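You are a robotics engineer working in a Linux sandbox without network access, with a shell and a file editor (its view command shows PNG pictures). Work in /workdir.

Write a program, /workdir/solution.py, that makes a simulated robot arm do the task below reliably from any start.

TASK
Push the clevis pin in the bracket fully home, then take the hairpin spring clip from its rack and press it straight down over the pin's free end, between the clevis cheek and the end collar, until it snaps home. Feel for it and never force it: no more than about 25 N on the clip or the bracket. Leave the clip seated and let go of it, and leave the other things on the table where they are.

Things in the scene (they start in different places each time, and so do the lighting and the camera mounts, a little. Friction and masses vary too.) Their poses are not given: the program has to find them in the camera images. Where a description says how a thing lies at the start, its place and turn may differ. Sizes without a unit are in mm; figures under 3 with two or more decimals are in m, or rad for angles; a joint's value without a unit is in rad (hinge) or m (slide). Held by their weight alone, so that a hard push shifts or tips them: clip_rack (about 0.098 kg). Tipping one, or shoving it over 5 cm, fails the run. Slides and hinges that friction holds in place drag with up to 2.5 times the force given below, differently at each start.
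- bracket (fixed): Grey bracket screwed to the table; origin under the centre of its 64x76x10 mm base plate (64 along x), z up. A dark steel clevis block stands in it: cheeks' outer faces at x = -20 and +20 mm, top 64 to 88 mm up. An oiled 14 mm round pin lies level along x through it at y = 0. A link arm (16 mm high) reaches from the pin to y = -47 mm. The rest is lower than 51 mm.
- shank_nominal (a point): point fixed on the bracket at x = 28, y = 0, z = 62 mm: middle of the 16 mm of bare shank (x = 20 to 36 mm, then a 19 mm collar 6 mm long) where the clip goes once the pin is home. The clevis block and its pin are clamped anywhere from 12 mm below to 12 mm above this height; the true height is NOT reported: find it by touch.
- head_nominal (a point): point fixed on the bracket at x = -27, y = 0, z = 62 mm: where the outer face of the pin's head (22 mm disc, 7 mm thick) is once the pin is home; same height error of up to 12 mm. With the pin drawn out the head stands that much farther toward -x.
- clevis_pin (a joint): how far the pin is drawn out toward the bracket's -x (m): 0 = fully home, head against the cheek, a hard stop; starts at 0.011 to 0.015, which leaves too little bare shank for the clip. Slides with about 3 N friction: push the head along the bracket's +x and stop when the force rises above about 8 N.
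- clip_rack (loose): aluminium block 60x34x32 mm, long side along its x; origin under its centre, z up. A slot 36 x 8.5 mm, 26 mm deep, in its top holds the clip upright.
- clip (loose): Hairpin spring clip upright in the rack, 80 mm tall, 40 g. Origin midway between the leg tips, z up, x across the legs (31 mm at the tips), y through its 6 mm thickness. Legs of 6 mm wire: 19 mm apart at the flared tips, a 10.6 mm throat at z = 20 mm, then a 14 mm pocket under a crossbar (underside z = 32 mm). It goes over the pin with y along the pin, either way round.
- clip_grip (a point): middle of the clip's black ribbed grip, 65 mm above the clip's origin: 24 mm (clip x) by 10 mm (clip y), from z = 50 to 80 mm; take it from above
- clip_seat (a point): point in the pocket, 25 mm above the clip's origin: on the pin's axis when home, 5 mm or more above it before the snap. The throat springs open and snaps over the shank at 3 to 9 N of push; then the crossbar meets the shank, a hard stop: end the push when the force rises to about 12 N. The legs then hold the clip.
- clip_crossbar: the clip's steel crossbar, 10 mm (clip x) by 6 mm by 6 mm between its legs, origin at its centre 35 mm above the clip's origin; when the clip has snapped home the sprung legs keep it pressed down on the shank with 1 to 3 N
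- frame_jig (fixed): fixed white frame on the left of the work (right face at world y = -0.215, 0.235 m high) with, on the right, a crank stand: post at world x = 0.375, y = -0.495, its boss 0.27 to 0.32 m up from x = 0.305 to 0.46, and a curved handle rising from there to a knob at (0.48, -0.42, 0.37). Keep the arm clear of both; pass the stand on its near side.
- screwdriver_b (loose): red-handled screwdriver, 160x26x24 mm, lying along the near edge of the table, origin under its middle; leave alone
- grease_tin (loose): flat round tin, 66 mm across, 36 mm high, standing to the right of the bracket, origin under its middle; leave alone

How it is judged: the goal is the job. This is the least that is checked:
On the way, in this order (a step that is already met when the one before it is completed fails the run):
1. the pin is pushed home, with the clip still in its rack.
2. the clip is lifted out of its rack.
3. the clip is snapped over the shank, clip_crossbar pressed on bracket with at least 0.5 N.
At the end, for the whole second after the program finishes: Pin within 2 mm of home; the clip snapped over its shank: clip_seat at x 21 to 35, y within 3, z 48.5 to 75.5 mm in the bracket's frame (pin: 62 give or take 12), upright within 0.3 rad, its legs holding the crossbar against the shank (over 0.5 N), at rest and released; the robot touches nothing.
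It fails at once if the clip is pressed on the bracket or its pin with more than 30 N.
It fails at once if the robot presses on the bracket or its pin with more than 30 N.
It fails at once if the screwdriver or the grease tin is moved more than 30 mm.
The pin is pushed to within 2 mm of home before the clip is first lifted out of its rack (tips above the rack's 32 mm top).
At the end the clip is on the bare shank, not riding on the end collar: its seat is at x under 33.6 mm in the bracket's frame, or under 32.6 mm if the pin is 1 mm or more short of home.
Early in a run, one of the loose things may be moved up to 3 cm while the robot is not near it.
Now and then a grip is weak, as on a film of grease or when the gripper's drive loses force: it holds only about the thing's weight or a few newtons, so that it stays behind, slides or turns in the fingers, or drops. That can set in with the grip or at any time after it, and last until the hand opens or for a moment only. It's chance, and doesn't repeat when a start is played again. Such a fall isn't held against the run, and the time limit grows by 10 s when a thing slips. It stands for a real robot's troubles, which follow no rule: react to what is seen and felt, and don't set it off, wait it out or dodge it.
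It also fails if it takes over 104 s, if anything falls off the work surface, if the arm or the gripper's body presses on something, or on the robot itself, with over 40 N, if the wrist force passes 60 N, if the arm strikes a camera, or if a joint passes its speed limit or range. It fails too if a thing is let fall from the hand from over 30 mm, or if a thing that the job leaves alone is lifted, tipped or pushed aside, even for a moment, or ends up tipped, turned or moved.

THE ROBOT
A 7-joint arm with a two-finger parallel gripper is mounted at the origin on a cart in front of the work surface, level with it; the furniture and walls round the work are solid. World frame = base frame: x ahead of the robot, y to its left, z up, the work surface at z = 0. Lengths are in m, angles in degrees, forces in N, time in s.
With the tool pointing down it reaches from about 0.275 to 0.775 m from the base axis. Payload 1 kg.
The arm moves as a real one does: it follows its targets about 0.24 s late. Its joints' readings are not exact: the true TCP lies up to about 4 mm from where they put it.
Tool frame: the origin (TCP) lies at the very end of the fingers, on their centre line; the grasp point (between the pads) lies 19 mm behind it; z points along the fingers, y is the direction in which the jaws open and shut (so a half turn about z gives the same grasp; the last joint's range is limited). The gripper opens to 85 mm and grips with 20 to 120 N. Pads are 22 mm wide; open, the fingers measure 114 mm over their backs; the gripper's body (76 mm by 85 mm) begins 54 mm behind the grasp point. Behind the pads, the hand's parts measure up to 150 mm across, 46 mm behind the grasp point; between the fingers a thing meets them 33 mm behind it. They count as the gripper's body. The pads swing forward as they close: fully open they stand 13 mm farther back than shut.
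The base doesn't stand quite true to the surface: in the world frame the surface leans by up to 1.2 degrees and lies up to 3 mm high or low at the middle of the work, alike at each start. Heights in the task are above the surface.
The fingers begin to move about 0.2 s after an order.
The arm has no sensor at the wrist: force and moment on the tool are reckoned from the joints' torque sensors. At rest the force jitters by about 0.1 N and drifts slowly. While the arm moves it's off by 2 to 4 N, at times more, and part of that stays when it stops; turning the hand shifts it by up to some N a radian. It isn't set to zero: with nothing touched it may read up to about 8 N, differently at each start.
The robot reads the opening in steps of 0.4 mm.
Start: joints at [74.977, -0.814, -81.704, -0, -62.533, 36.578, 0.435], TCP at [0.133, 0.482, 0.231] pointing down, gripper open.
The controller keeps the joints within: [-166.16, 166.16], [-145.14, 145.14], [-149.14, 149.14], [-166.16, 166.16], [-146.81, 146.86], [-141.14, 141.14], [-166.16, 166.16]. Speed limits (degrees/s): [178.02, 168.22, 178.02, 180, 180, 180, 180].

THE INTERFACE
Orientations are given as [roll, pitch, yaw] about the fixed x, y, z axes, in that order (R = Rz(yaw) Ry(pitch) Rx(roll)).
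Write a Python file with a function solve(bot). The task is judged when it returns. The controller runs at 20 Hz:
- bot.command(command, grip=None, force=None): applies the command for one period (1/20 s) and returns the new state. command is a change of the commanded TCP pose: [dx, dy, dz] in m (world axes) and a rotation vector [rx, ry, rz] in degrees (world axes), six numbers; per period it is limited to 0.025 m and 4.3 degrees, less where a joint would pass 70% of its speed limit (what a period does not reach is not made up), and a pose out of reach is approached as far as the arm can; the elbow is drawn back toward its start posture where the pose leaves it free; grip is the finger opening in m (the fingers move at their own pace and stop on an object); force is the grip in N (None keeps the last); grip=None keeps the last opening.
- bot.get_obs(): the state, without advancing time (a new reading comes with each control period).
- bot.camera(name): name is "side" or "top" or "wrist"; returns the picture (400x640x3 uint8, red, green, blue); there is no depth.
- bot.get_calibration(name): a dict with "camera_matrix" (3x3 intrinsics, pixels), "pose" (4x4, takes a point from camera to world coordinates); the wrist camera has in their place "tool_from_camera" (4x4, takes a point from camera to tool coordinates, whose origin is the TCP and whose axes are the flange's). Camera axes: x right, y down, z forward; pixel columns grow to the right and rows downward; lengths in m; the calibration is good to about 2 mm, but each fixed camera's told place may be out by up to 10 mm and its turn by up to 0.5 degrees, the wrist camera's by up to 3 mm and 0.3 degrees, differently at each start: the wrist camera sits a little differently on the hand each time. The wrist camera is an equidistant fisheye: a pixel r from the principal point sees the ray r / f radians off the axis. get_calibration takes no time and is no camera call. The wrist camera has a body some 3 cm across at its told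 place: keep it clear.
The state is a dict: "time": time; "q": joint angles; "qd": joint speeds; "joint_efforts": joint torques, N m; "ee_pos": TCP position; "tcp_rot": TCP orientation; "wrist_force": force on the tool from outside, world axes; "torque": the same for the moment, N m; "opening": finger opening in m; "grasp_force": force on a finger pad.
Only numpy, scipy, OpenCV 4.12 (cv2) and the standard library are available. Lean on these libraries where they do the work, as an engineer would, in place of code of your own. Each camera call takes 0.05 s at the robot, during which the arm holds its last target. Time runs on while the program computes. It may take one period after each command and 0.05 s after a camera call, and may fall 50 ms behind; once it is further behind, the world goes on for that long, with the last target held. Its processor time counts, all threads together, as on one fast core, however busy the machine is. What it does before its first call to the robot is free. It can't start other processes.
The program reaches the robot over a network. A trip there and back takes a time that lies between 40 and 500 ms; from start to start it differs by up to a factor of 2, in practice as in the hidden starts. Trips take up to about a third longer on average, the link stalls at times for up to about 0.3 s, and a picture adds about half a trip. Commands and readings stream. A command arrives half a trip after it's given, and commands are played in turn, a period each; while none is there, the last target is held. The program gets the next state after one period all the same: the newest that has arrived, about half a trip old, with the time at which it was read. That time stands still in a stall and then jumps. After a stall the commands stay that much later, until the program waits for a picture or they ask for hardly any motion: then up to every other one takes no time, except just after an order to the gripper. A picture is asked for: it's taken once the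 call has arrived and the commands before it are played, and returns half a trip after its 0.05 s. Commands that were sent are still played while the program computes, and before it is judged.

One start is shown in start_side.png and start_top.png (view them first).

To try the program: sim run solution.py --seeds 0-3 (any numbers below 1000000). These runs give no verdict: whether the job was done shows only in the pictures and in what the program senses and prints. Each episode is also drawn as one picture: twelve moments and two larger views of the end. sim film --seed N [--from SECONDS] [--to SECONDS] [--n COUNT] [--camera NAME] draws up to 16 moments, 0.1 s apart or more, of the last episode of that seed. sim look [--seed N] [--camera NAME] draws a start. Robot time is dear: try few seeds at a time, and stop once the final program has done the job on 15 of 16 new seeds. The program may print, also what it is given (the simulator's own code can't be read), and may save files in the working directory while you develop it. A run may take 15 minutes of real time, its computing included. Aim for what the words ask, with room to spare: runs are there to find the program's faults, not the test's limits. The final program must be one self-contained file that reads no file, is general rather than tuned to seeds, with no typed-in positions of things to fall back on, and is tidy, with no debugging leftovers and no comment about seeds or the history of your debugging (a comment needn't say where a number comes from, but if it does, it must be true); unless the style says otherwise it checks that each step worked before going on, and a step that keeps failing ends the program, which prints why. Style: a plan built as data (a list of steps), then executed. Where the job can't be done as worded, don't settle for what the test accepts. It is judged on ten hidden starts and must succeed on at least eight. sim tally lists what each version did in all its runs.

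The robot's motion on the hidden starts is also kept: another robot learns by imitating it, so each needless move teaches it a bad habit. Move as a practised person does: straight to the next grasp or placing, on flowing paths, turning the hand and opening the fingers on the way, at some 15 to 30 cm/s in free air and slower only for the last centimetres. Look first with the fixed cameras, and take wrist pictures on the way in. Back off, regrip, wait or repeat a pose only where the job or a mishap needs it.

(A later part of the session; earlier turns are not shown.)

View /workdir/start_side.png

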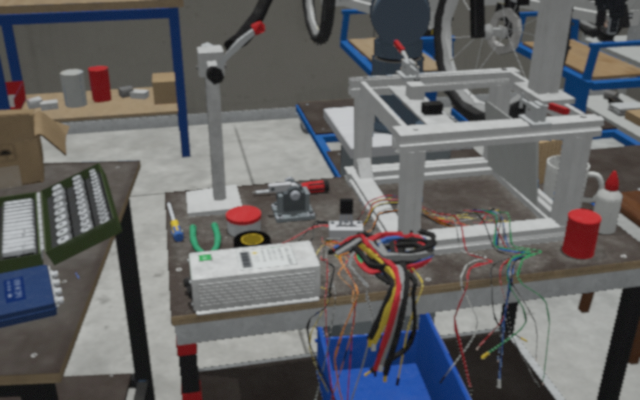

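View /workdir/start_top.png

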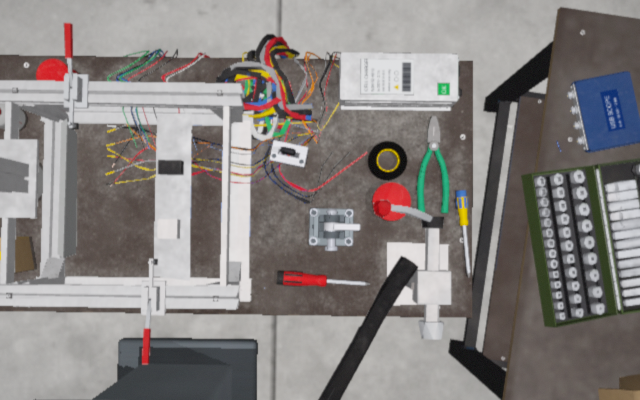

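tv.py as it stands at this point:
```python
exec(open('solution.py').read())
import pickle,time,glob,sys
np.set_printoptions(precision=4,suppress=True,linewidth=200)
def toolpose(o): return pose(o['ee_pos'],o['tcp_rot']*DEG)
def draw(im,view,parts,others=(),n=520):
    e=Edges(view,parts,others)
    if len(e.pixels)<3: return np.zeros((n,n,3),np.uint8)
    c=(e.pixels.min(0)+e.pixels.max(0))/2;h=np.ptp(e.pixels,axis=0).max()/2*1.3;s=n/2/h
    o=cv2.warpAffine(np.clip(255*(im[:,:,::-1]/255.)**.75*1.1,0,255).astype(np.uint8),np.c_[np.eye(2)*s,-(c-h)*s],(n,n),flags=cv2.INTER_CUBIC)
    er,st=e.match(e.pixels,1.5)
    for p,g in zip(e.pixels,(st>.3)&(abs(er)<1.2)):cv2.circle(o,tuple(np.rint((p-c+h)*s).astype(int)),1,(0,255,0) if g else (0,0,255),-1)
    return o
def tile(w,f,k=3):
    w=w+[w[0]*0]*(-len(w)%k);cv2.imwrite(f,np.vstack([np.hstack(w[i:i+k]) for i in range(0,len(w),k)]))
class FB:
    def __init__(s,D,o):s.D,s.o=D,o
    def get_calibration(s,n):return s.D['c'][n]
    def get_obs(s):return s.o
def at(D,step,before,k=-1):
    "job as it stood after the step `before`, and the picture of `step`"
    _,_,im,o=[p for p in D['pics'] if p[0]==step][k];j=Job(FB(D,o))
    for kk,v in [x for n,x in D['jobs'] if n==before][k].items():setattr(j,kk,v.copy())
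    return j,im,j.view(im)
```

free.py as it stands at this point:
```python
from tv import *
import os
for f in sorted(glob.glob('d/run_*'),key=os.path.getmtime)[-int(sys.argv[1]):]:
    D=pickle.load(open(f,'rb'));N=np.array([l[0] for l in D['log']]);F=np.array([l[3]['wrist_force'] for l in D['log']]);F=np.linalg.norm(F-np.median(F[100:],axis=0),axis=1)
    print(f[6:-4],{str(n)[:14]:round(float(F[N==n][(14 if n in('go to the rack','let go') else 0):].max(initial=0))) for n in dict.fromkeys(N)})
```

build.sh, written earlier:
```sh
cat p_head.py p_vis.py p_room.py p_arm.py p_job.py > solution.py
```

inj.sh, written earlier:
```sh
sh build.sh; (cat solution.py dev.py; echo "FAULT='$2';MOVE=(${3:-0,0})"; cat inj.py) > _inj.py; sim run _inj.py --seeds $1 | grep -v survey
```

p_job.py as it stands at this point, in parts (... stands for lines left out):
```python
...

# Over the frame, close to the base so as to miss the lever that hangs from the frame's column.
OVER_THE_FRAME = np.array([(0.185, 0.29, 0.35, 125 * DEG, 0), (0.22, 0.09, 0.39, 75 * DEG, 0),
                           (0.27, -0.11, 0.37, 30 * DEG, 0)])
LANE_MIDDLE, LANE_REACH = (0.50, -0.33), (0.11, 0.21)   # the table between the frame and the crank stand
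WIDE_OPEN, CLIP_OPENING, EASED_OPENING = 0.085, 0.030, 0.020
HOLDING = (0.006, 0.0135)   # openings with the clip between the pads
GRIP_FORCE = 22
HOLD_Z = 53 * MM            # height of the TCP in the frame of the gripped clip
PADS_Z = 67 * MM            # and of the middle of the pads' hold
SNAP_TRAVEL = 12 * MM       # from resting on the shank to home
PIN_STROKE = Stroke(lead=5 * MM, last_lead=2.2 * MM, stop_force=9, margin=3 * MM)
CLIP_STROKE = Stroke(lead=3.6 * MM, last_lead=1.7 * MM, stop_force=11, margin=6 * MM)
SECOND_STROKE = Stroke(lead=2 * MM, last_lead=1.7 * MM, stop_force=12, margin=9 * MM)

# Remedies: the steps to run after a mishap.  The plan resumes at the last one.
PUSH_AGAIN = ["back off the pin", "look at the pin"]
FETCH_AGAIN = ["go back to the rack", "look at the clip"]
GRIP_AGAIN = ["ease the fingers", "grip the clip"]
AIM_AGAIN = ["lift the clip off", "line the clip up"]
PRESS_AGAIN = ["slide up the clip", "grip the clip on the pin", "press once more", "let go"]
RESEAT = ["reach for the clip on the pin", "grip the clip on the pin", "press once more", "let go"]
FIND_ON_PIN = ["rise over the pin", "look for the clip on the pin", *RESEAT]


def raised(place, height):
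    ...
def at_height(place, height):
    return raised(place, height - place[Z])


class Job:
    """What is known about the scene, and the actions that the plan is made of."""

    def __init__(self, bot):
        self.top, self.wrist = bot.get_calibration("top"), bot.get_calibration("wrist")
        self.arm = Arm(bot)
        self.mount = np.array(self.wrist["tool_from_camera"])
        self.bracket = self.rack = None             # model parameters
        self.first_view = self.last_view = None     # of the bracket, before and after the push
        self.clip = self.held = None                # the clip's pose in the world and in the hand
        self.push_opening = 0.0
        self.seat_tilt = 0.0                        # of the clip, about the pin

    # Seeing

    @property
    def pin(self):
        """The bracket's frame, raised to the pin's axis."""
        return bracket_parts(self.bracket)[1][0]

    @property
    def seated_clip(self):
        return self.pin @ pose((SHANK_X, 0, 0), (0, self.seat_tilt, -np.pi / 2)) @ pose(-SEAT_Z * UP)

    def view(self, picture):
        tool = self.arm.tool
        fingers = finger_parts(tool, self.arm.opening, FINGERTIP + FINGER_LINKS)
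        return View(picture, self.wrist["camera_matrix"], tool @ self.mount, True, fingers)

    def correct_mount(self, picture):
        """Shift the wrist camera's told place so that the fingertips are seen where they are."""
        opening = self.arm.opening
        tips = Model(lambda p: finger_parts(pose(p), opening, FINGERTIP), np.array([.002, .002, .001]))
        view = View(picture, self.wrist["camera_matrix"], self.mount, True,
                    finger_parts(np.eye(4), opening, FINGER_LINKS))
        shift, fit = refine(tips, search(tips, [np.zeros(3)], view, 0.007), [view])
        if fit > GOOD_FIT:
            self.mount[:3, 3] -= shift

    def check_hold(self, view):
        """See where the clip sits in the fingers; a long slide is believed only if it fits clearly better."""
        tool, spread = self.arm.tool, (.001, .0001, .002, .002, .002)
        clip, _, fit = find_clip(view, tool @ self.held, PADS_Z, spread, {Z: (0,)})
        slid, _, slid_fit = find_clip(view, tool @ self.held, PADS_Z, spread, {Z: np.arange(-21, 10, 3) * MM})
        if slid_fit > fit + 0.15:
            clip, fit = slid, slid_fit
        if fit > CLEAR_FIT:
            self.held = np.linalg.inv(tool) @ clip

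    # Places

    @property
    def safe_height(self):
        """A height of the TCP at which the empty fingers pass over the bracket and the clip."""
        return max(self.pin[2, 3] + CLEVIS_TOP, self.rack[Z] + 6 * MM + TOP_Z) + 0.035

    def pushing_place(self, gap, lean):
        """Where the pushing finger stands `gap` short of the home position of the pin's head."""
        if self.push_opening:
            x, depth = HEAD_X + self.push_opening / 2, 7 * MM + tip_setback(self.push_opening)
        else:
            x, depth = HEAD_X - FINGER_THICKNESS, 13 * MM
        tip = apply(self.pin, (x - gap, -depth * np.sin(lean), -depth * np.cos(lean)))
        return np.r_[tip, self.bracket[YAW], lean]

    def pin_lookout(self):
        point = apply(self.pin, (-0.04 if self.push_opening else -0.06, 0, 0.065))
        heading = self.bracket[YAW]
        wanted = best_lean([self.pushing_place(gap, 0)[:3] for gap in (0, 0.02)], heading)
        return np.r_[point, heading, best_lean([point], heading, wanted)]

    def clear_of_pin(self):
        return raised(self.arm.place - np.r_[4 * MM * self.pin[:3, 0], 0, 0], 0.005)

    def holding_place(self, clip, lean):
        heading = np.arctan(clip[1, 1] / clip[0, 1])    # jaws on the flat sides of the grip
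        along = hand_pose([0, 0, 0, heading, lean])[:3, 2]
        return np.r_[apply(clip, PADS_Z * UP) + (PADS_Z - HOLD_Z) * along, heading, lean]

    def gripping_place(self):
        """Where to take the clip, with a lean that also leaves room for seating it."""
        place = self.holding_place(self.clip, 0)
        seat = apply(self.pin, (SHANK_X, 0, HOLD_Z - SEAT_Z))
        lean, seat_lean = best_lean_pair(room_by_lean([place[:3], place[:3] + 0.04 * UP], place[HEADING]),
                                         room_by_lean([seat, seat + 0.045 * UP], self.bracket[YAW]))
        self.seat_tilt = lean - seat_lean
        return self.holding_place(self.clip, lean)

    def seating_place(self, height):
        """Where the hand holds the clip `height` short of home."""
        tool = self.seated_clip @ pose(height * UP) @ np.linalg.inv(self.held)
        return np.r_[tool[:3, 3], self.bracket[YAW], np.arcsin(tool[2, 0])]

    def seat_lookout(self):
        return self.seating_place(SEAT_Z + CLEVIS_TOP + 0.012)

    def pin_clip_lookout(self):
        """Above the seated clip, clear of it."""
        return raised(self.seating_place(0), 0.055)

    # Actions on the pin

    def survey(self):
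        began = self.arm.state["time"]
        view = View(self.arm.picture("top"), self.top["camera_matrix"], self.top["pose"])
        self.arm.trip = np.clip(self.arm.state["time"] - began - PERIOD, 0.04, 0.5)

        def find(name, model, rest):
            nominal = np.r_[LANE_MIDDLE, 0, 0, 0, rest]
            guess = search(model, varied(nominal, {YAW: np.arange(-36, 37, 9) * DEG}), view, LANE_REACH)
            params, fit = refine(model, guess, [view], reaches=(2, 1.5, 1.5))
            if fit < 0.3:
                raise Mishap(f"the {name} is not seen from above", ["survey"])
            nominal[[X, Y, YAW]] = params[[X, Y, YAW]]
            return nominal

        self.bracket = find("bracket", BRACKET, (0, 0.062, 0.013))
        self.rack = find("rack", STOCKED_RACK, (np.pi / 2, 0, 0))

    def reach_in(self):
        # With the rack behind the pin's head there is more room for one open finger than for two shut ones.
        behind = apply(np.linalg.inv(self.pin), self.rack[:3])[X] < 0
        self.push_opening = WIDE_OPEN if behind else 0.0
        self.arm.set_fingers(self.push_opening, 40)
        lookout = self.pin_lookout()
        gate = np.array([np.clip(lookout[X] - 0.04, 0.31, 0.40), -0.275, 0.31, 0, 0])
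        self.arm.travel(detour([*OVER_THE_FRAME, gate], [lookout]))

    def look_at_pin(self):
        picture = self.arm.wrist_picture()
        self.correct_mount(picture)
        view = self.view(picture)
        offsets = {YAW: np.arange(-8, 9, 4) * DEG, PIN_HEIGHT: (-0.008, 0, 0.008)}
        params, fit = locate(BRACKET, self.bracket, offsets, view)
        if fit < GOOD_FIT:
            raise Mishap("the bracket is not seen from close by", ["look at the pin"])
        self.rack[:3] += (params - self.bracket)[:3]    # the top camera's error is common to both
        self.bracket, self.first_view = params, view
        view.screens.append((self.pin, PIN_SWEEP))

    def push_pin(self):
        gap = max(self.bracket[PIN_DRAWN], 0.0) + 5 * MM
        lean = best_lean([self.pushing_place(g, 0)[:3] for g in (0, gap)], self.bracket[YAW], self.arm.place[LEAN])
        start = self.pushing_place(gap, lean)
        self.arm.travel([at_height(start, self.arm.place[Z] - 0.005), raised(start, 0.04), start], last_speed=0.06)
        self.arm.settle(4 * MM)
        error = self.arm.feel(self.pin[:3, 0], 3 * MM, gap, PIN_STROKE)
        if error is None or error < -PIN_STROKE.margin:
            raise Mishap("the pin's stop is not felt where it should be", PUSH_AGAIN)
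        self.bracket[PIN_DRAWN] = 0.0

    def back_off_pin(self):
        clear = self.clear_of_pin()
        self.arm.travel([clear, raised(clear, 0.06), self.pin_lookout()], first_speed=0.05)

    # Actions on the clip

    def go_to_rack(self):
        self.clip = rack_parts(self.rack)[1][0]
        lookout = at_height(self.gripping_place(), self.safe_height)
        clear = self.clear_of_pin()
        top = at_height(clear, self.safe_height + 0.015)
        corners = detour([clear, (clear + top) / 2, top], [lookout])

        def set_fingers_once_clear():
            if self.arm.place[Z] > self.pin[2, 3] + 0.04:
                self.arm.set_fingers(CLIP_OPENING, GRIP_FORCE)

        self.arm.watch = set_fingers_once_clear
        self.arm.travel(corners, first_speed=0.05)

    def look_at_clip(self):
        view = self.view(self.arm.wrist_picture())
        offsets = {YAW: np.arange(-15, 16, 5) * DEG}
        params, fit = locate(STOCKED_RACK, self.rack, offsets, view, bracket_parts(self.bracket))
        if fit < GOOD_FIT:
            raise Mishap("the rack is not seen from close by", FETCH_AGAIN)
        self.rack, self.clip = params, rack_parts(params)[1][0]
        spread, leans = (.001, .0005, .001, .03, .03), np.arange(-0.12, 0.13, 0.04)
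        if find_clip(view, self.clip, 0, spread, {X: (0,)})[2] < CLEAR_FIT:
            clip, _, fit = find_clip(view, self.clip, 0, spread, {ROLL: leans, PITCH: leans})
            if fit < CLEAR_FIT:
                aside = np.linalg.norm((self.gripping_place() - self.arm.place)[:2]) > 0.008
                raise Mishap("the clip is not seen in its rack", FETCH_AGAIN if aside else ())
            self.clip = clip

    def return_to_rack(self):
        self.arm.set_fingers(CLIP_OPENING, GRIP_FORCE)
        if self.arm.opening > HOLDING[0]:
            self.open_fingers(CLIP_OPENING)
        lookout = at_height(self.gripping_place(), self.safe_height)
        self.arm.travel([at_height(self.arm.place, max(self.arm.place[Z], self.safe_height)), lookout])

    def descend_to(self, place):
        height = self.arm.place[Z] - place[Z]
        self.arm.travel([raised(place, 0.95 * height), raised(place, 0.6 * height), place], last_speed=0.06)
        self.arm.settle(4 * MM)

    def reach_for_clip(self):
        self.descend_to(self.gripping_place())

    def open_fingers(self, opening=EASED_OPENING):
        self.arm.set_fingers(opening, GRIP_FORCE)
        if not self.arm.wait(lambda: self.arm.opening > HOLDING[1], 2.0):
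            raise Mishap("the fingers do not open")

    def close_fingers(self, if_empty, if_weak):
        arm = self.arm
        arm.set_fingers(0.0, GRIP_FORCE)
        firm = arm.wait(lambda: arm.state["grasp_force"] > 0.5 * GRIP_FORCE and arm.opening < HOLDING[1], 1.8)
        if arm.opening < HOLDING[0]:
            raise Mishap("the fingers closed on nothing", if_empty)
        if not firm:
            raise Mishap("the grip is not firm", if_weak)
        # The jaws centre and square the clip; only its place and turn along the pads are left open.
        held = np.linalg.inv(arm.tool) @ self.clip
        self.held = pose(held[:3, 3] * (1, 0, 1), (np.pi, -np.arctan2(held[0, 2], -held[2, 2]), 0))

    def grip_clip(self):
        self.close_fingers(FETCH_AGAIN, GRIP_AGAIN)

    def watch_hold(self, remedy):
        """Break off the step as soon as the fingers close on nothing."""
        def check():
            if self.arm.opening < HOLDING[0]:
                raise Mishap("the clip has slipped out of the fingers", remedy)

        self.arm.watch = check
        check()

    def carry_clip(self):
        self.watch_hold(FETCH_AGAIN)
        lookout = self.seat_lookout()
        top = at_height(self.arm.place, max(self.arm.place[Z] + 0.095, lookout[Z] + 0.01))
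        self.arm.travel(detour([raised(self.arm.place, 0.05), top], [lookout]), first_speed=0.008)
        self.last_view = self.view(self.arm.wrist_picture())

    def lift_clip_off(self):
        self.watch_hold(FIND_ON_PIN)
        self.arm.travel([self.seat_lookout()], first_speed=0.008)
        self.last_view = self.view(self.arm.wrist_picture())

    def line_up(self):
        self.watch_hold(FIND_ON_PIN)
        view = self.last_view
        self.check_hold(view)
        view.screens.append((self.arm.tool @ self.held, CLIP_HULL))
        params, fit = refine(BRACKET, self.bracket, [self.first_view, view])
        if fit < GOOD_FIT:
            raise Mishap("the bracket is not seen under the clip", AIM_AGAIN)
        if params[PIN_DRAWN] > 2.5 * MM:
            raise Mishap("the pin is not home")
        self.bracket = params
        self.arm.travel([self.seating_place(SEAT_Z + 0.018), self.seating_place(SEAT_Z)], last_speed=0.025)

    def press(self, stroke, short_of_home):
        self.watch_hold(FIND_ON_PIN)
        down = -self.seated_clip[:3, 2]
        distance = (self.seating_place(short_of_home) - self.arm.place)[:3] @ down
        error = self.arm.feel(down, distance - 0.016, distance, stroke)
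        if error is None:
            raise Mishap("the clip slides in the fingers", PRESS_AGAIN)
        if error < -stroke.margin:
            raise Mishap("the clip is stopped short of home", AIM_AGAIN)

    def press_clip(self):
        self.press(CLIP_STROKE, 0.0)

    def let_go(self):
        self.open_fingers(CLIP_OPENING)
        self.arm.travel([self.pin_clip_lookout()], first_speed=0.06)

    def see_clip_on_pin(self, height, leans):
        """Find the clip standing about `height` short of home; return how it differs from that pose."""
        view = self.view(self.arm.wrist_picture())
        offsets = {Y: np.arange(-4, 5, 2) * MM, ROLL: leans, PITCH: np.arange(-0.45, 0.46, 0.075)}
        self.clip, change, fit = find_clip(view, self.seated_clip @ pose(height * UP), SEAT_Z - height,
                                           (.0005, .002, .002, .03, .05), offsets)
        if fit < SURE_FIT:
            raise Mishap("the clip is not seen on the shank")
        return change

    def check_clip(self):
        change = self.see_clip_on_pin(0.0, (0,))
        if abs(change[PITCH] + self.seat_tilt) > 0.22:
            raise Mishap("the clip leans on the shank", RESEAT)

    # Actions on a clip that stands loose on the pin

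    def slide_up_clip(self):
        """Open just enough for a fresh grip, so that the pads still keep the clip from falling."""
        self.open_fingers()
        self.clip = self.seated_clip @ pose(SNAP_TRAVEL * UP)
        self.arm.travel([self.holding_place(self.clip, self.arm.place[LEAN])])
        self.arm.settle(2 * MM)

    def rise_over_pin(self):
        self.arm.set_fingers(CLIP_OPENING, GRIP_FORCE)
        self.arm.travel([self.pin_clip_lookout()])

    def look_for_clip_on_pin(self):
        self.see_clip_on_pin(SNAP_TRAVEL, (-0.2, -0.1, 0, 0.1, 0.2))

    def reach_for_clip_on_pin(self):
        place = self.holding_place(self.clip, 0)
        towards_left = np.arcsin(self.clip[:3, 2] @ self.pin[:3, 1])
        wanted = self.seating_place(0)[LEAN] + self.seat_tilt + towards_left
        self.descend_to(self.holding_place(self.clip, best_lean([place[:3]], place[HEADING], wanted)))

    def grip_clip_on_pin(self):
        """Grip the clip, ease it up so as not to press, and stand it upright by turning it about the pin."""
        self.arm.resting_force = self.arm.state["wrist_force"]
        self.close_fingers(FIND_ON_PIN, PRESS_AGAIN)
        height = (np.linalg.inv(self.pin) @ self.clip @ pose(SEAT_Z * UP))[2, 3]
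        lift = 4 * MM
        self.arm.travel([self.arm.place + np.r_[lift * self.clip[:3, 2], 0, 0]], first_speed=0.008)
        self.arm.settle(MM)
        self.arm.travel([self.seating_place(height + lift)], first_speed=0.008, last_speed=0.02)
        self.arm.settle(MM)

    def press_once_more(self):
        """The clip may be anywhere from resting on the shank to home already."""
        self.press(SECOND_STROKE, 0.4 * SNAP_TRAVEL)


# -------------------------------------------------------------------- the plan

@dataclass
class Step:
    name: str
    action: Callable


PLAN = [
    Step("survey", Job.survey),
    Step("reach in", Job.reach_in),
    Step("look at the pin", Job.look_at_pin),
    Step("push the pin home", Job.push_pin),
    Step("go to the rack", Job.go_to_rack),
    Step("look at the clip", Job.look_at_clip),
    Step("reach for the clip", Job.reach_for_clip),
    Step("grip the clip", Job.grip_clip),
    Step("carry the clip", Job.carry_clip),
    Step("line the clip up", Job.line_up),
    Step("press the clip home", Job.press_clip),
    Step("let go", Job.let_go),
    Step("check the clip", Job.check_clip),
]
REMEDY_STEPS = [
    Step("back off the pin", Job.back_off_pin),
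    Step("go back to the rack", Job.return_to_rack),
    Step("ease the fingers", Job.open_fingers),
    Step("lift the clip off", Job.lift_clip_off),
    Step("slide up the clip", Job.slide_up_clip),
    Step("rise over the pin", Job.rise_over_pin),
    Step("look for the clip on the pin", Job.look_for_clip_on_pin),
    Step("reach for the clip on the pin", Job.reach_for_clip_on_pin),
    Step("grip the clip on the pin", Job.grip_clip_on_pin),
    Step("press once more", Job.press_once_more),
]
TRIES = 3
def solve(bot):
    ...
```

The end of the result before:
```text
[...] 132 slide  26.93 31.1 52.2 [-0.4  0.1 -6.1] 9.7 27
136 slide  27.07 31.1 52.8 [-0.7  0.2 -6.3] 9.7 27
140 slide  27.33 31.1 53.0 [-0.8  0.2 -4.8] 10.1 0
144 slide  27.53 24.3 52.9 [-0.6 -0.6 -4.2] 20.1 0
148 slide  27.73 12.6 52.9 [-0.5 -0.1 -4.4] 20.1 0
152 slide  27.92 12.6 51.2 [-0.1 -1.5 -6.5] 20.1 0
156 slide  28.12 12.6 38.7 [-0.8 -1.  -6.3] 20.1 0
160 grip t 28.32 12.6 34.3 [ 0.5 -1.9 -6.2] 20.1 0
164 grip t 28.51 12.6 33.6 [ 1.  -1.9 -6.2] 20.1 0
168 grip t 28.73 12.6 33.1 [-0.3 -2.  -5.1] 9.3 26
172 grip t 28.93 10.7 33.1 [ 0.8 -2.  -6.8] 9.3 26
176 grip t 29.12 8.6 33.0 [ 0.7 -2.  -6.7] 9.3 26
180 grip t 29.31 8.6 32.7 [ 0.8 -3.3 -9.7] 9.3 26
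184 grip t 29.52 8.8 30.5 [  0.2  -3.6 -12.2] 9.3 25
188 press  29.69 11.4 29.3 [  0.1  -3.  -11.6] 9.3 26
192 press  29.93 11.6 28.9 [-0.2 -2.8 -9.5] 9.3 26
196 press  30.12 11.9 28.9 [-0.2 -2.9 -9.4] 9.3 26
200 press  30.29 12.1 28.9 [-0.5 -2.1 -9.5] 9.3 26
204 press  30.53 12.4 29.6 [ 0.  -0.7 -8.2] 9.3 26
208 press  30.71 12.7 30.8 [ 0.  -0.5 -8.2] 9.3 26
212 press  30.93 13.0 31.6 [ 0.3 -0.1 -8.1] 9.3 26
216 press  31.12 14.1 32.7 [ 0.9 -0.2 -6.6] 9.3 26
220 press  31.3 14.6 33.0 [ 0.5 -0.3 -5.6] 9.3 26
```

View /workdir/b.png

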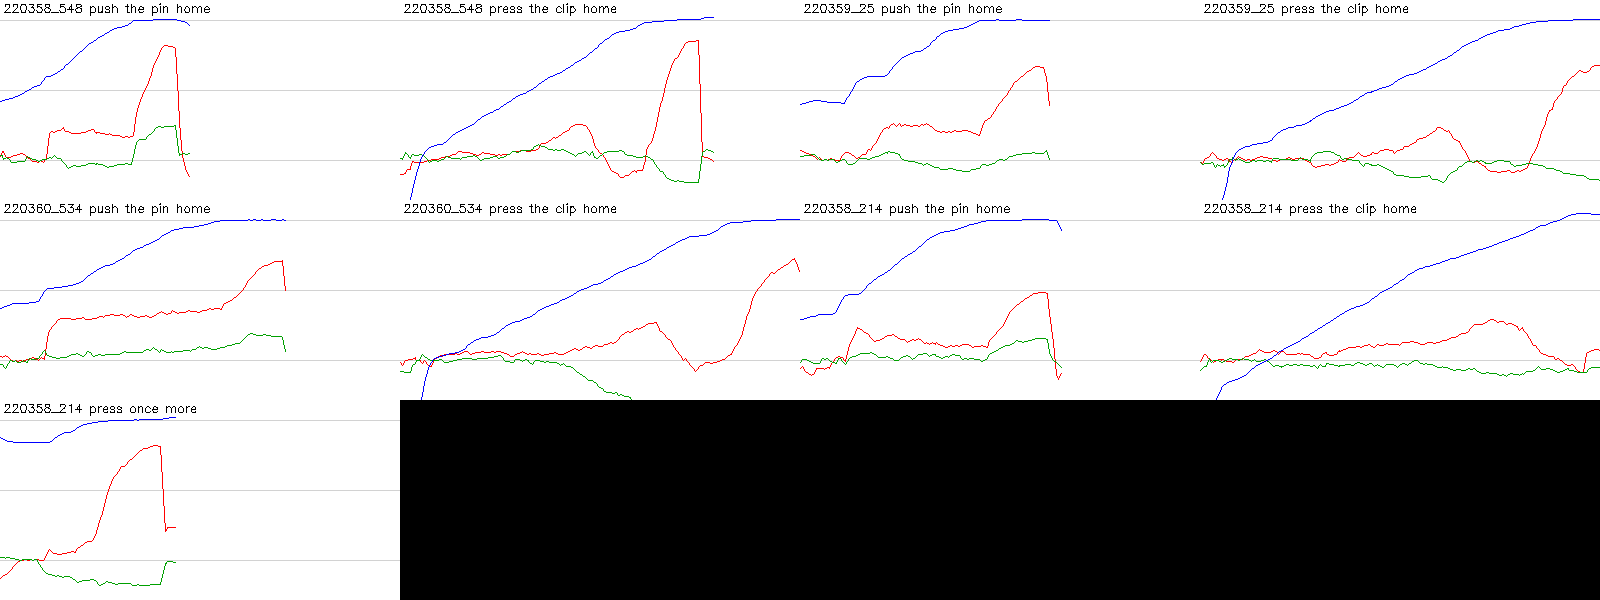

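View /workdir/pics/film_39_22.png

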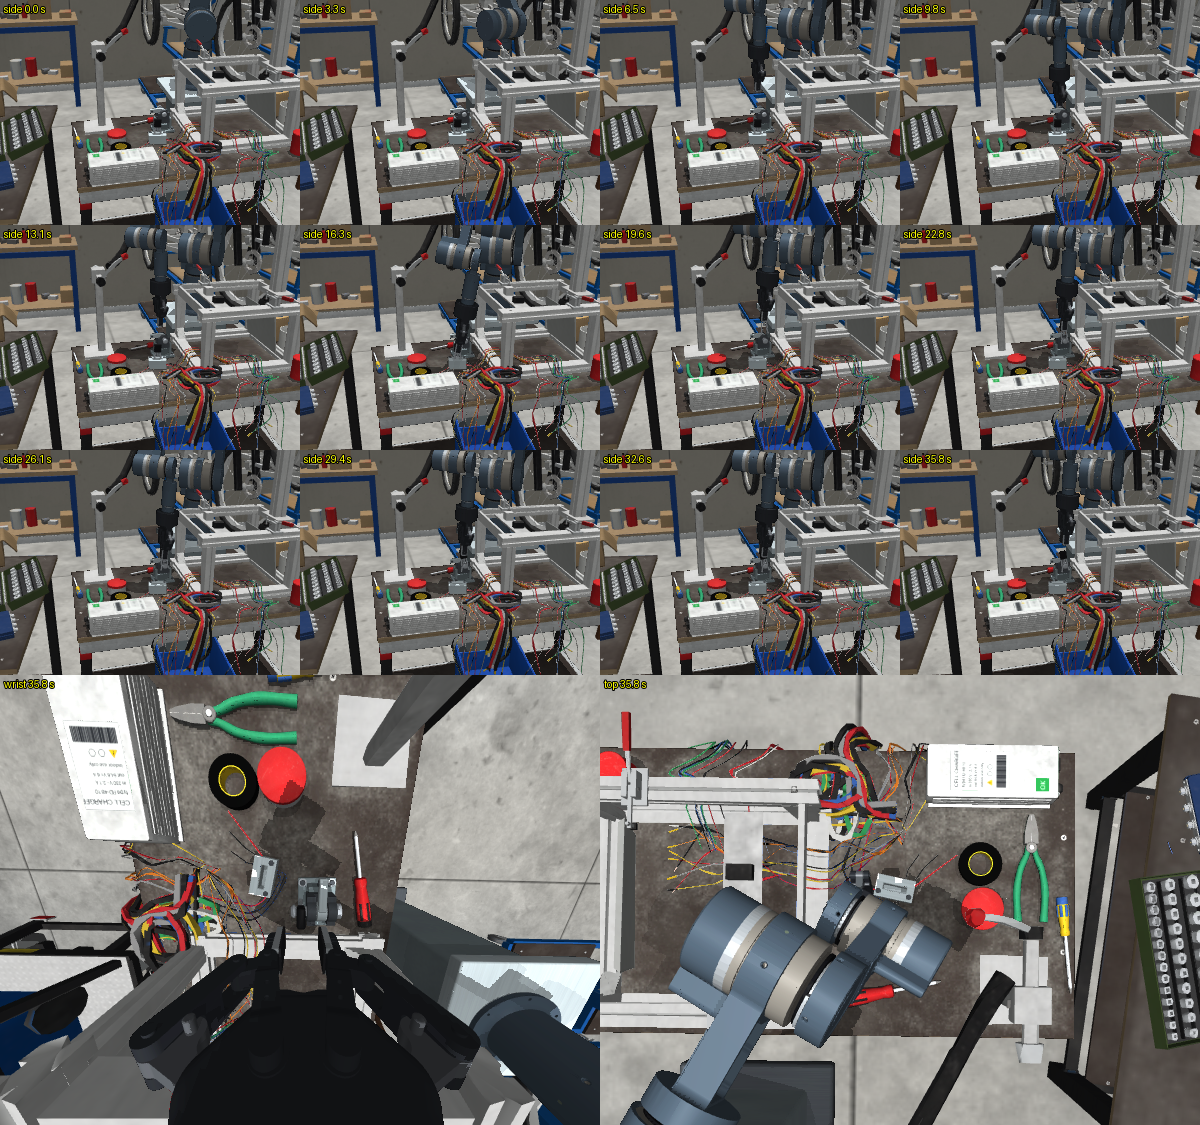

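```bash
cd /workdir && python3 - <<'E'
from tv import *
import os,itertools
for f in sorted(glob.glob('d/run_*'),key=os.path.getmtime):
    D=pickle.load(open(f,'rb'))
    L=[l for l in D['log'] if l[0] in('grip the clip','carry the clip','line the clip up','press the clip home')]
    s=[(k,len(list(g))) for k,g in itertools.groupby((l[0][:4],int(l[3]['grasp_force']//7*7)) for l in L)]
    print(f[6:-4],' '.join(f'{k[0]}:{k[1]}x{n}' for k,n in s if n>2 and k[1]<21 and k[0]!='grip'))
D=pickle.load(open('d/run_220358_214.pkl','rb'))
for l in [l for l in D['log'] if l[0] in('grip the clip','carry the clip','line the clip up')][::2]:print(l[0][:5],round(l[3]['time'],2),round(l[3]['grasp_force'],1),round(l[3]['opening']*1e3,1),l[3]['ee_pos'].round(3))
E
```

```text
218211_589 
218211_113 
218211_815 
218212_517 
218339_853 
218339_477 
218340_255 
218340_848 
218394_538 
218395_788 
218600_596 carr:0x42
218665_245 pres:0x157
218827_956 carr:0x44 pres:0x106
218917_123 
219155_178 
219208_894 
219262_485 
219540_947 
219629_203 
219764_686 
219834_857 
219932_620 
219988_337 pres:0x85
220151_297 pres:0x107
220218_586 
220358_548 
220359_25 
220360_534 
220358_214 carr:7x47 line:7x11 pres:7x91
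grip  16.0 0.0 30.2 [ 0.537 -0.322  0.067]
grip  16.05 0.0 30.2 [ 0.537 -0.322  0.065]
grip  16.19 0.0 30.2 [ 0.537 -0.322  0.063]
grip  16.29 0.0 30.2 [ 0.538 -0.322  0.062]
grip  16.4 0.0 30.2 [ 0.538 -0.322  0.062]
grip  16.5 0.0 17.9 [ 0.537 -0.322  0.061]
grip  16.57 27.5 9.7 [ 0.537 -0.323  0.061]
carry 16.64 27.5 9.7 [ 0.537 -0.323  0.061]
carry 16.76 27.6 9.7 [ 0.537 -0.323  0.061]
carry 16.91 9.9 9.7 [ 0.537 -0.323  0.061]
carry 16.98 9.7 9.7 [ 0.537 -0.323  0.061]
carry 17.11 9.6 9.7 [ 0.537 -0.323  0.061]
carry 17.21 9.7 9.7 [ 0.537 -0.323  0.061]
carry 17.28 9.7 9.7 [ 0.537 -0.323  0.061]
carry 17.39 9.7 9.7 [ 0.536 -0.322  0.061]
carry 17.48 9.5 9.7 [ 0.535 -0.322  0.061]
carry 17.61 9.5 9.7 [ 0.535 -0.322  0.065]
carry 17.7 9.5 9.7 [ 0.535 -0.323  0.072]
carry 17.79 9.5 9.7 [ 0.536 -0.323  0.079]
carry 17.9 9.5 9.7 [ 0.536 -0.323  0.09 ]
carry 17.99 9.5 9.7 [ 0.536 -0.324  0.102]
carry 18.08 9.5 9.7 [ 0.536 -0.324  0.116]
carry 18.18 9.5 9.7 [ 0.537 -0.324  0.132]
carry 18.27 9.5 9.7 [ 0.535 -0.322  0.141]
carry 18.39 9.5 9.7 [ 0.529 -0.318  0.152]
carry 18.48 9.5 9.7 [ 0.52  -0.314  0.155]
carry 18.58 9.5 9.7 [ 0.507 -0.306  0.154]
carry 18.64 9.5 9.7 [ 0.5   -0.303  0.153]
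carry 18.78 9.5 9.7 [ 0.487 -0.296  0.152]
carry 18.88 9.5 9.7 [ 0.482 -0.293  0.151]
carry 18.9 9.5 9.7 [ 0.482 -0.293  0.151]
carry 19.06 9.5 9.7 [ 0.478 -0.29   0.148]
carry 19.18 9.5 9.7 [ 0.477 -0.289  0.147]
line  19.82 9.5 9.7 [ 0.476 -0.289  0.147]
line  19.91 9.5 9.7 [ 0.476 -0.289  0.147]
line  20.03 9.5 9.7 [ 0.476 -0.289  0.147]
line  20.1 9.5 9.7 [ 0.476 -0.289  0.147]
line  20.23 9.5 9.7 [ 0.476 -0.289  0.145]
```

```bash
cd /workdir && python3 - <<'E'
s=open('p_job.py').read()
s=s.replace("GRIP_FORCE = 22\n","GRIP_FORCE, FIRM_FORCE = 22, 15\n")
s=s.replace('arm.state["grasp_force"] > 0.5 * GRIP_FORCE','arm.state["grasp_force"] > FIRM_FORCE')
s=s.replace('''AIM_AGAIN = [''','''SET_BACK = ["set the clip back", "reach for the clip"]
AIM_AGAIN = [''',1)
a=s.index('    def watch_hold');b=s.index('    def lift_clip_off')
s=s[:a]+'''    def watch_hold(self, remedy, in_slot_below=0.0):
        """Break off the step if the fingers close on nothing, or go weak while the clip is still in its slot."""
        def check():
            if self.arm.opening < HOLDING[0]:
                raise Mishap("the clip has slipped out of the fingers", remedy)
            if self.arm.state["grasp_force"] < FIRM_FORCE and self.arm.place[Z] < in_slot_below:
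                raise Mishap("the grip has gone weak", SET_BACK)

        self.arm.watch = check
        check()

    def carry_clip(self):
        self.watch_hold(FETCH_AGAIN, self.arm.place[Z] + 0.018)
        lookout = self.seat_lookout()
        top = at_height(self.arm.place, max(self.arm.place[Z] + 0.095, lookout[Z] + 0.01))
        self.arm.travel(detour([raised(self.arm.place, 0.05), top], [lookout]), first_speed=0.008)
        self.last_view = self.view(self.arm.wrist_picture())

    def set_clip_back(self):
        self.arm.travel([raised(self.gripping_place(), 2 * MM)], last_speed=0.02)
        self.arm.settle(2 * MM)
        self.open_fingers()

'''+s[b:]
s=s.replace('''    Step("lift the clip off"''','''    Step("set the clip back", Job.set_clip_back),
    Step("lift the clip off"''')
open('p_job.py','w').write(s)
s=open('inj.py').read()
s=s.replace("    return o\nProxy","""    if 'feeble' in FAULT and st=='carry the clip' and 'fe' not in S['used']:
        S['c']=S.get('c',0)+1
        if S['c']>11:o['grasp_force']=9;S['used'].add('fe')
    return o
Proxy""")
open('inj.py','w').write(s)
E
sh inj.sh 32 feeble; python3 free.py 1
```

```text
seed 32: ran (36.55 s, 0.97 s of it while the program computed)
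  peaks (forces smoothed over 0.04 s; joint_speed as a share of its limit): {'wrist_N': 14.52, 'joint_speed': 0.28}
  printed:
    d/run_220489_580.pkl
      fit look at the pin [-1.5 -0.1 -0.2] 0.68
      fit look at the pin [ 529.2 -284.9   -0.    13.6   -0.2 -214.2   64.6   14.4] 0.73
      fit look at the pin [ 529.2 -284.8    0.3   13.1    1.2 -215.    64.1   14.5] 0.73
      feel -1.2 t 9.1 14.9 lean 0 trip 0.37
      fit look at the clip [ 622.  -279.1    5.4    0.    -1.6 1514.9   -0.1   -6.1] 0.86
      fit look at the clip [ 0.2 -0.3 -0.3 -5.1 -1.3] 0.89
    At 'carry the clip': the grip has gone weak; trying again.
      fit line the clip up [ 0.1 -0.   0.9 -0.1 -0.1] 0.9
      fit line the clip up [ 0.1 -0.   0.9 -0.1 -0.1] 0.9
      fit line the clip up [ 527.8 -285.5    5.5   28.5   -8.9 -218.8   64.1    0.4] 0.76
      feel -1.5 t 26.2 32.5 lean 0 trip 0.37
      fit check the clip [-0.1  1.1  1.  -4.5  7.5] 0.89
    The pin is home and the clip is seated.
seed 32 drawn, picture: /workdir/pics/film_40_32.png
1 run
220489_580 {'reach in': 5, 'look at the pi': 3, 'push the pin h': 10, 'go to the rack': 4, 'look at the cl': 4, 'reach for the ': 4, 'grip the clip': 2, 'carry the clip': 5, 'set the clip b': 4, 'line the clip ': 2, 'press the clip': 13, 'let go': 2, 'check the clip': 3}
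```

```bash
cd /workdir && sh build.sh && python3 - <<'E'
import re,collections
s=open('solution.py').read()
c=collections.Counter(re.findall(r'[A-Za-z_]\w*',re.sub(r'#.*|"""[\s\S]*?"""','',s)))
print([k for k,v in c.items() if v==1 and (k.isupper() or f'def {k}' in s or f'import {k}' in s)], len(s.splitlines()), max(map(len,s.splitlines())))
E
sim run solution.py --seeds 100-105
```

```text
['numpy', 'CV_32F', 'INTER_LINEAR', 'INTER_NEAREST', 'TM_CCORR', 'ZX', 's', 'be', 'open', 'push', 'carry', 'solve', 'seated'] 980 118
seed 100: ran (32.8 s, 0.97 s of it while the program computed)
  peaks (forces smoothed over 0.04 s; joint_speed as a share of its limit): {'wrist_N': 16.13, 'joint_speed': 0.28}
  printed:
    The pin is home and the clip is seated.
seed 101: ran (33.83 s, 0.98 s of it while the program computed)
  peaks (forces smoothed over 0.04 s; joint_speed as a share of its limit): {'wrist_N': 17.43, 'joint_speed': 0.28}
  printed:
    The pin is home and the clip is seated.
seed 102: ran (31.65 s, 0.78 s of it while the program computed)
  peaks (forces smoothed over 0.04 s; joint_speed as a share of its limit): {'wrist_N': 15.15, 'joint_speed': 0.28}
  printed:
    The pin is home and the clip is seated.
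seed 103: ran (30.31 s, 1.07 s of it while the program computed)
  peaks (forces smoothed over 0.04 s; joint_speed as a share of its limit): {'wrist_N': 14.58, 'joint_speed': 0.28}
  printed:
    The pin is home and the clip is seated.
seed 104: ran (36.25 s, 0.97 s of it while the program computed)
  peaks (forces smoothed over 0.04 s; joint_speed as a share of its limit): {'wrist_N': 15.35, 'joint_speed': 0.28}
  printed:
    The pin is home and the clip is seated.
seed 105: ran (31.72 s, 1.12 s of it while the program computed)
  peaks (forces smoothed over 0.04 s; joint_speed as a share of its limit): {'wrist_N': 15.94, 'joint_speed': 0.28}
  printed:
    The pin is home and the clip is seated.
seed 100 drawn, picture: /workdir/pics/film_46_100.png
seed 101 drawn, picture: /workdir/pics/film_46_101.png
seed 102 drawn, picture: /workdir/pics/film_46_102.png
seed 103 drawn, picture: /workdir/pics/film_46_103.png
seed 104 drawn, picture: /workdir/pics/film_46_104.png
seed 105 drawn, picture: /workdir/pics/film_46_105.png
6 run
```

```bash
cd /workdir && sim run solution.py --seeds 106-110 | grep -v drawn; cat > ends.py <<'E'
import cv2,glob,sys,numpy as np,os
w=[]
for s in sys.argv[1:]:
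    im=cv2.imread(max(glob.glob(f'pics/film_*_{s}.png'),key=os.path.getmtime))
    c=cv2.resize(im[835:965,225:375],(390,338),interpolation=cv2.INTER_CUBIC);c=(255*(c/255.)**.7).astype(np.uint8)
    cv2.putText(c,s,(4,18),0,.6,(0,255,255),2);w.append(c)
w+=[w[0]*0]*(-len(w)%4);cv2.imwrite('b.png',np.vstack([np.hstack(w[i:i+4]) for i in range(0,len(w),4)]))
E
python3 ends.py $(seq 100 110)
```

View /workdir/b.png

```text
seed 106: ran (33.91 s, 1.12 s of it while the program computed)
  peaks (forces smoothed over 0.04 s; joint_speed as a share of its limit): {'wrist_N': 14.39, 'joint_speed': 0.28}
  printed:
    The pin is home and the clip is seated.
seed 107: ran (34.08 s, 1.29 s of it while the program computed)
  peaks (forces smoothed over 0.04 s; joint_speed as a share of its limit): {'wrist_N': 16.66, 'joint_speed': 0.28}
  printed:
    The pin is home and the clip is seated.
seed 108: ran (31.84 s, 1.04 s of it while the program computed)
  peaks (forces smoothed over 0.04 s; joint_speed as a share of its limit): {'wrist_N': 17.16, 'joint_speed': 0.28}
  printed:
    The pin is home and the clip is seated.
seed 109: ran (30.59 s, 1.17 s of it while the program computed)
  peaks (forces smoothed over 0.04 s; joint_speed as a share of its limit): {'wrist_N': 14.8, 'joint_speed': 0.28}
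  printed:
    The pin is home and the clip is seated.
seed 110: ran (34.79 s, 1.16 s of it while the program computed)
  peaks (forces smoothed over 0.04 s; joint_speed as a share of its limit): {'wrist_N': 18.55, 'joint_speed': 0.28}
  printed:
    The pin is home and the clip is seated.
5 run
```

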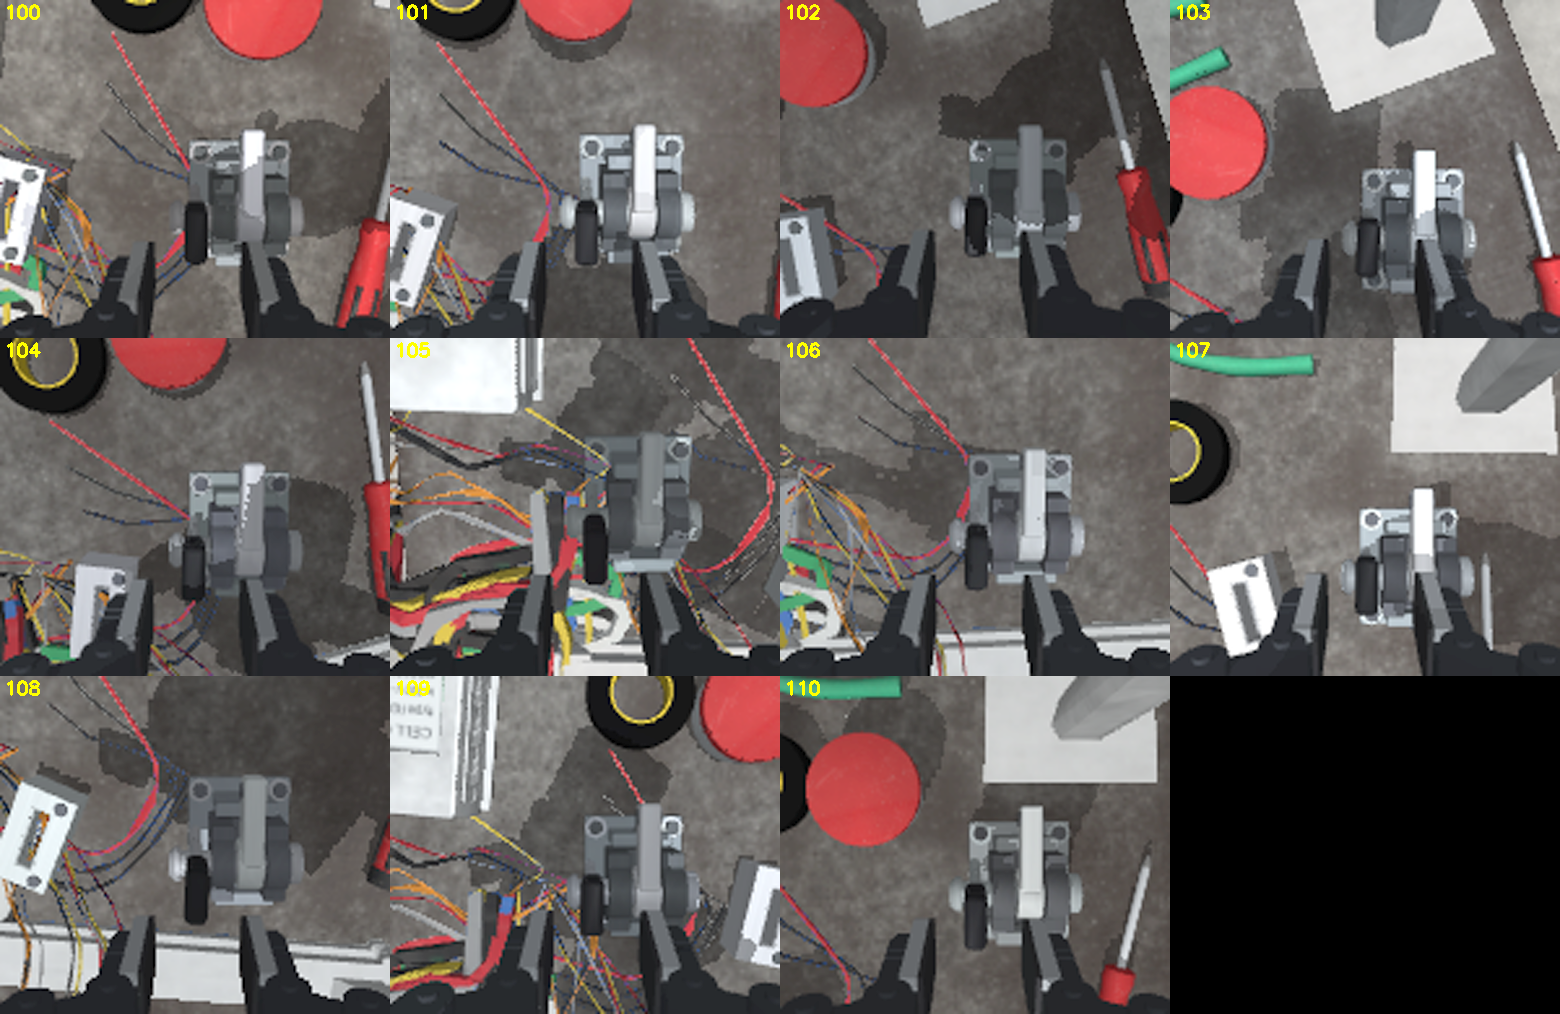

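```bash
cd /workdir && sim run solution.py --seeds 111-115 | grep -v drawn; python3 ends.py $(seq 111 115); sim tally | tail -30
```

View /workdir/b.png

```text
seed 111: ran (33.79 s, 1.08 s of it while the program computed)
  peaks (forces smoothed over 0.04 s; joint_speed as a share of its limit): {'wrist_N': 14.7, 'joint_speed': 0.29}
  printed:
    The pin is home and the clip is seated.
seed 112: ran (32.7 s, 0.86 s of it while the program computed)
  peaks (forces smoothed over 0.04 s; joint_speed as a share of its limit): {'wrist_N': 15.77, 'joint_speed': 0.28}
  printed:
    At 'carry the clip': the grip has gone weak; trying again.
    The pin is home and the clip is seated.
seed 113: ran (31.93 s, 1.05 s of it while the program computed)
  peaks (forces smoothed over 0.04 s; joint_speed as a share of its limit): {'wrist_N': 15.83, 'joint_speed': 0.28}
  printed:
    The pin is home and the clip is seated.
seed 114: ran (34.58 s, 1.12 s of it while the program computed)
  peaks (forces smoothed over 0.04 s; joint_speed as a share of its limit): {'wrist_N': 13.83, 'joint_speed': 0.28}
  printed:
    The pin is home and the clip is seated.
seed 115: ran (42.94 s, 1.06 s of it while the program computed)
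  peaks (forces smoothed over 0.04 s; joint_speed as a share of its limit): {'wrist_N': 12.95, 'joint_speed': 0.27}
  printed:
    At 'press the clip home': the clip slides in the fingers; trying again.
    At 'press once more': the clip slides in the fingers; trying again.
    The pin is home and the clip is seated.
5 run
versions 1-14: 24 runs
version 15, _dev.py: 3 runs, on seeds 28,42,74; peak wrist force 17 N, highest fall 0 mm, largest shift of a thing to be left alone 1 mm
version 16, _inj.py: 1 runs, on seeds 63; peak wrist force 16 N, highest fall 16 mm, largest shift of a thing to be left alone 0 mm
version 17, _inj.py: 1 runs, on seeds 47; peak wrist force 23 N, highest fall 42 mm, largest shift of a thing to be left alone 1 mm
version 18, _inj.py: 1 runs, on seeds 63; peak wrist force 16 N, highest fall 0 mm, largest shift of a thing to be left alone 0 mm
version 19, _inj.py: 1 runs, on seeds 47; peak wrist force 25 N, highest fall 0 mm, largest shift of a thing to be left alone 1 mm
version 20, _inj.py: 1 runs, on seeds 22; peak wrist force 25 N, highest fall 0 mm, largest shift of a thing to be left alone 0 mm
version 21, _inj.py: 1 runs, on seeds 24; peak wrist force 13 N, highest fall 45 mm, largest shift of a thing to be left alone 1 mm
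version 22, _inj.py: 1 runs, on seeds 11; peak wrist force 17 N, highest fall 1 mm, largest shift of a thing to be left alone 0 mm
version 23, _inj.py: 1 runs, on seeds 5; peak wrist force 29 N, highest fall 0 mm, largest shift of a thing to be left alone 0 mm
version 24, _dev.py: 4 runs, on seeds 5,22,30-31; peak wrist force 18 N, highest fall 0 mm, largest shift of a thing to be left alone 1 mm
version 25, _inj.py: 1 runs, on seeds 32; peak wrist force 14 N, highest fall 3 mm, largest shift of a thing to be left alone 1 mm
version 26, solution.py as it stands: 16 runs, on seeds 100-115; peak wrist force 19 N, highest fall 0 mm, largest shift of a thing to be left alone 1 mm
```

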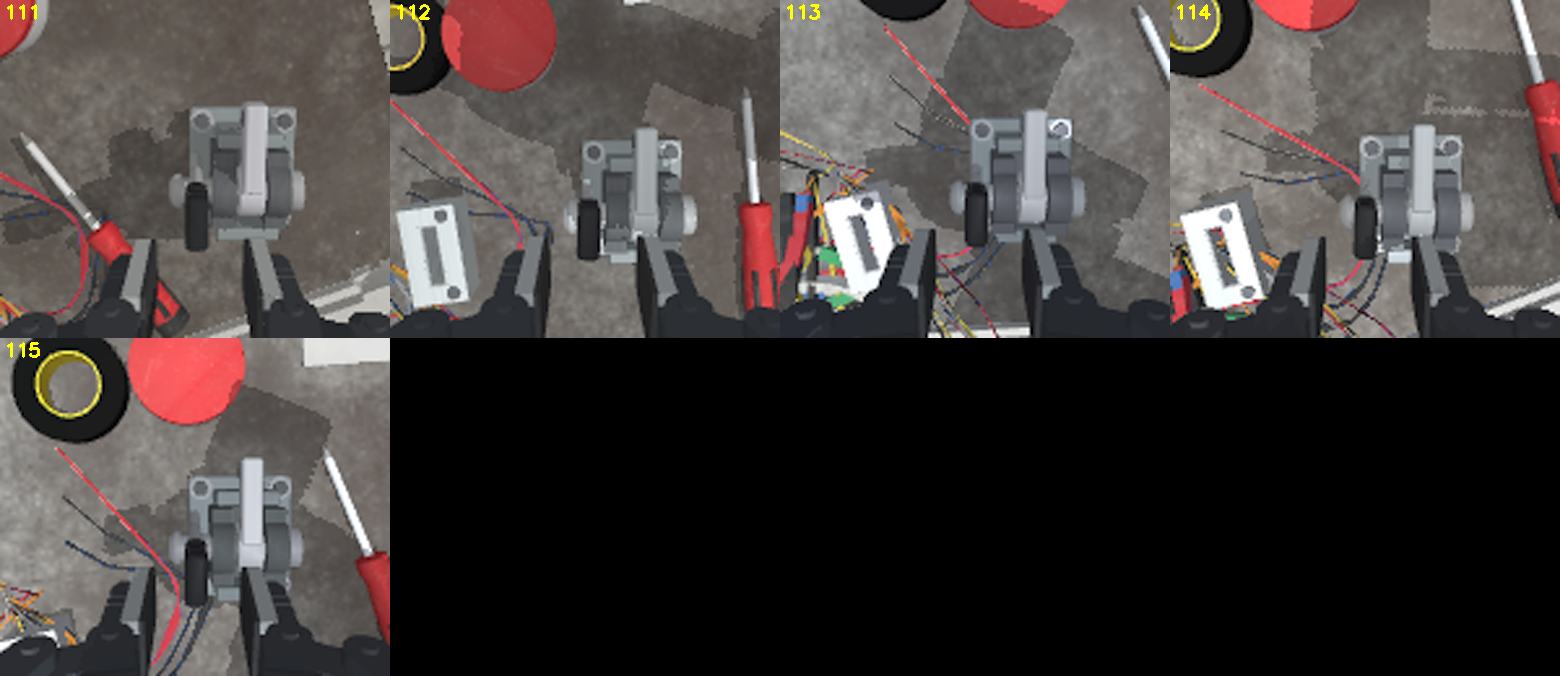

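```bash
cd /workdir && sim film --seed 115 --from 20 --to 43 --n 16 --camera wrist; sim tally --help 2>&1 | head; sim tally | head -5
```

```text
picture: /workdir/pics/part_5_115.png
usage: sim tally [-h] [program]

positional arguments:
  program

options:
  -h, --help  show this help message and exit
versions 1-14: 24 runs
version 15, _dev.py: 3 runs, on seeds 28,42,74; peak wrist force 17 N, highest fall 0 mm, largest shift of a thing to be left alone 1 mm
version 16, _inj.py: 1 runs, on seeds 63; peak wrist force 16 N, highest fall 16 mm, largest shift of a thing to be left alone 0 mm
version 17, _inj.py: 1 runs, on seeds 47; peak wrist force 23 N, highest fall 42 mm, largest shift of a thing to be left alone 1 mm
version 18, _inj.py: 1 runs, on seeds 63; peak wrist force 16 N, highest fall 0 mm, largest shift of a thing to be left alone 0 mm
```

View /workdir/pics/part_5_115.png

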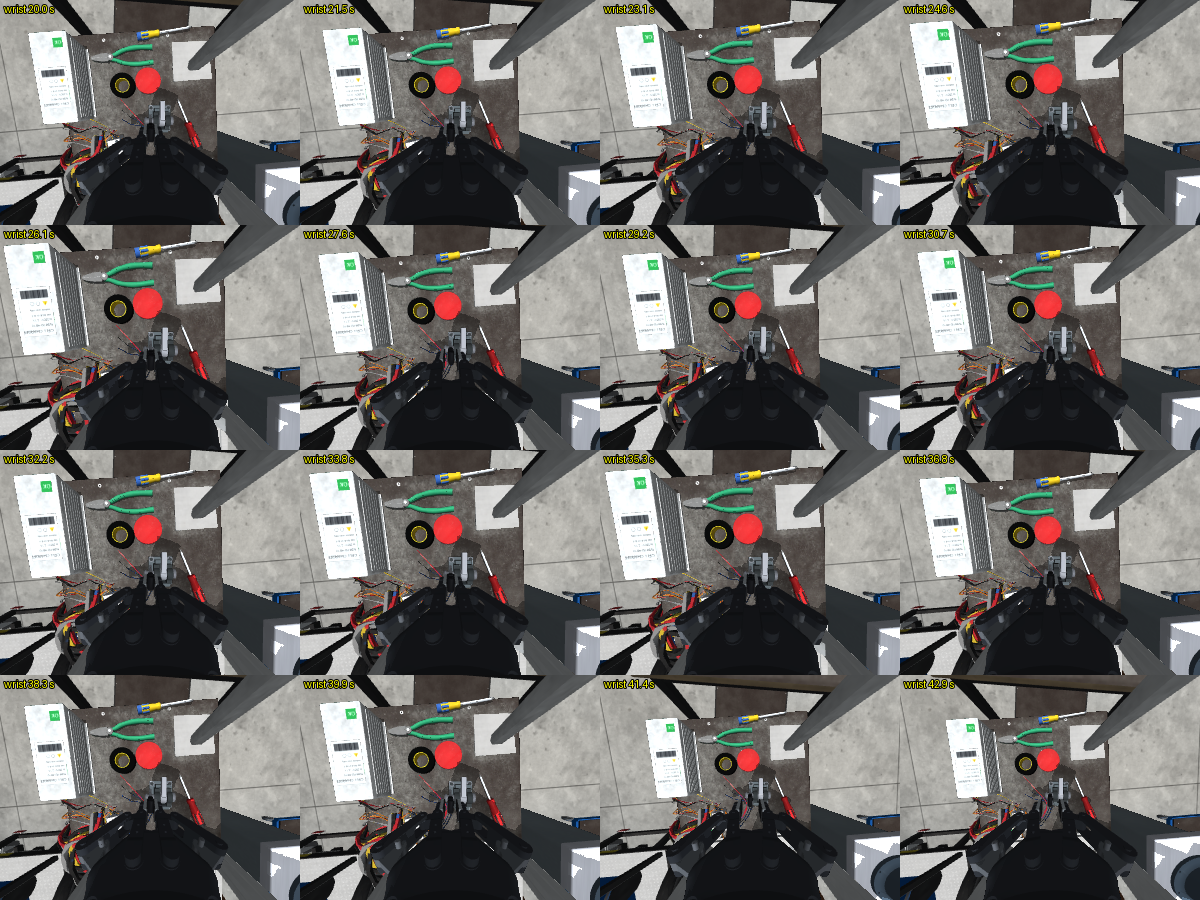

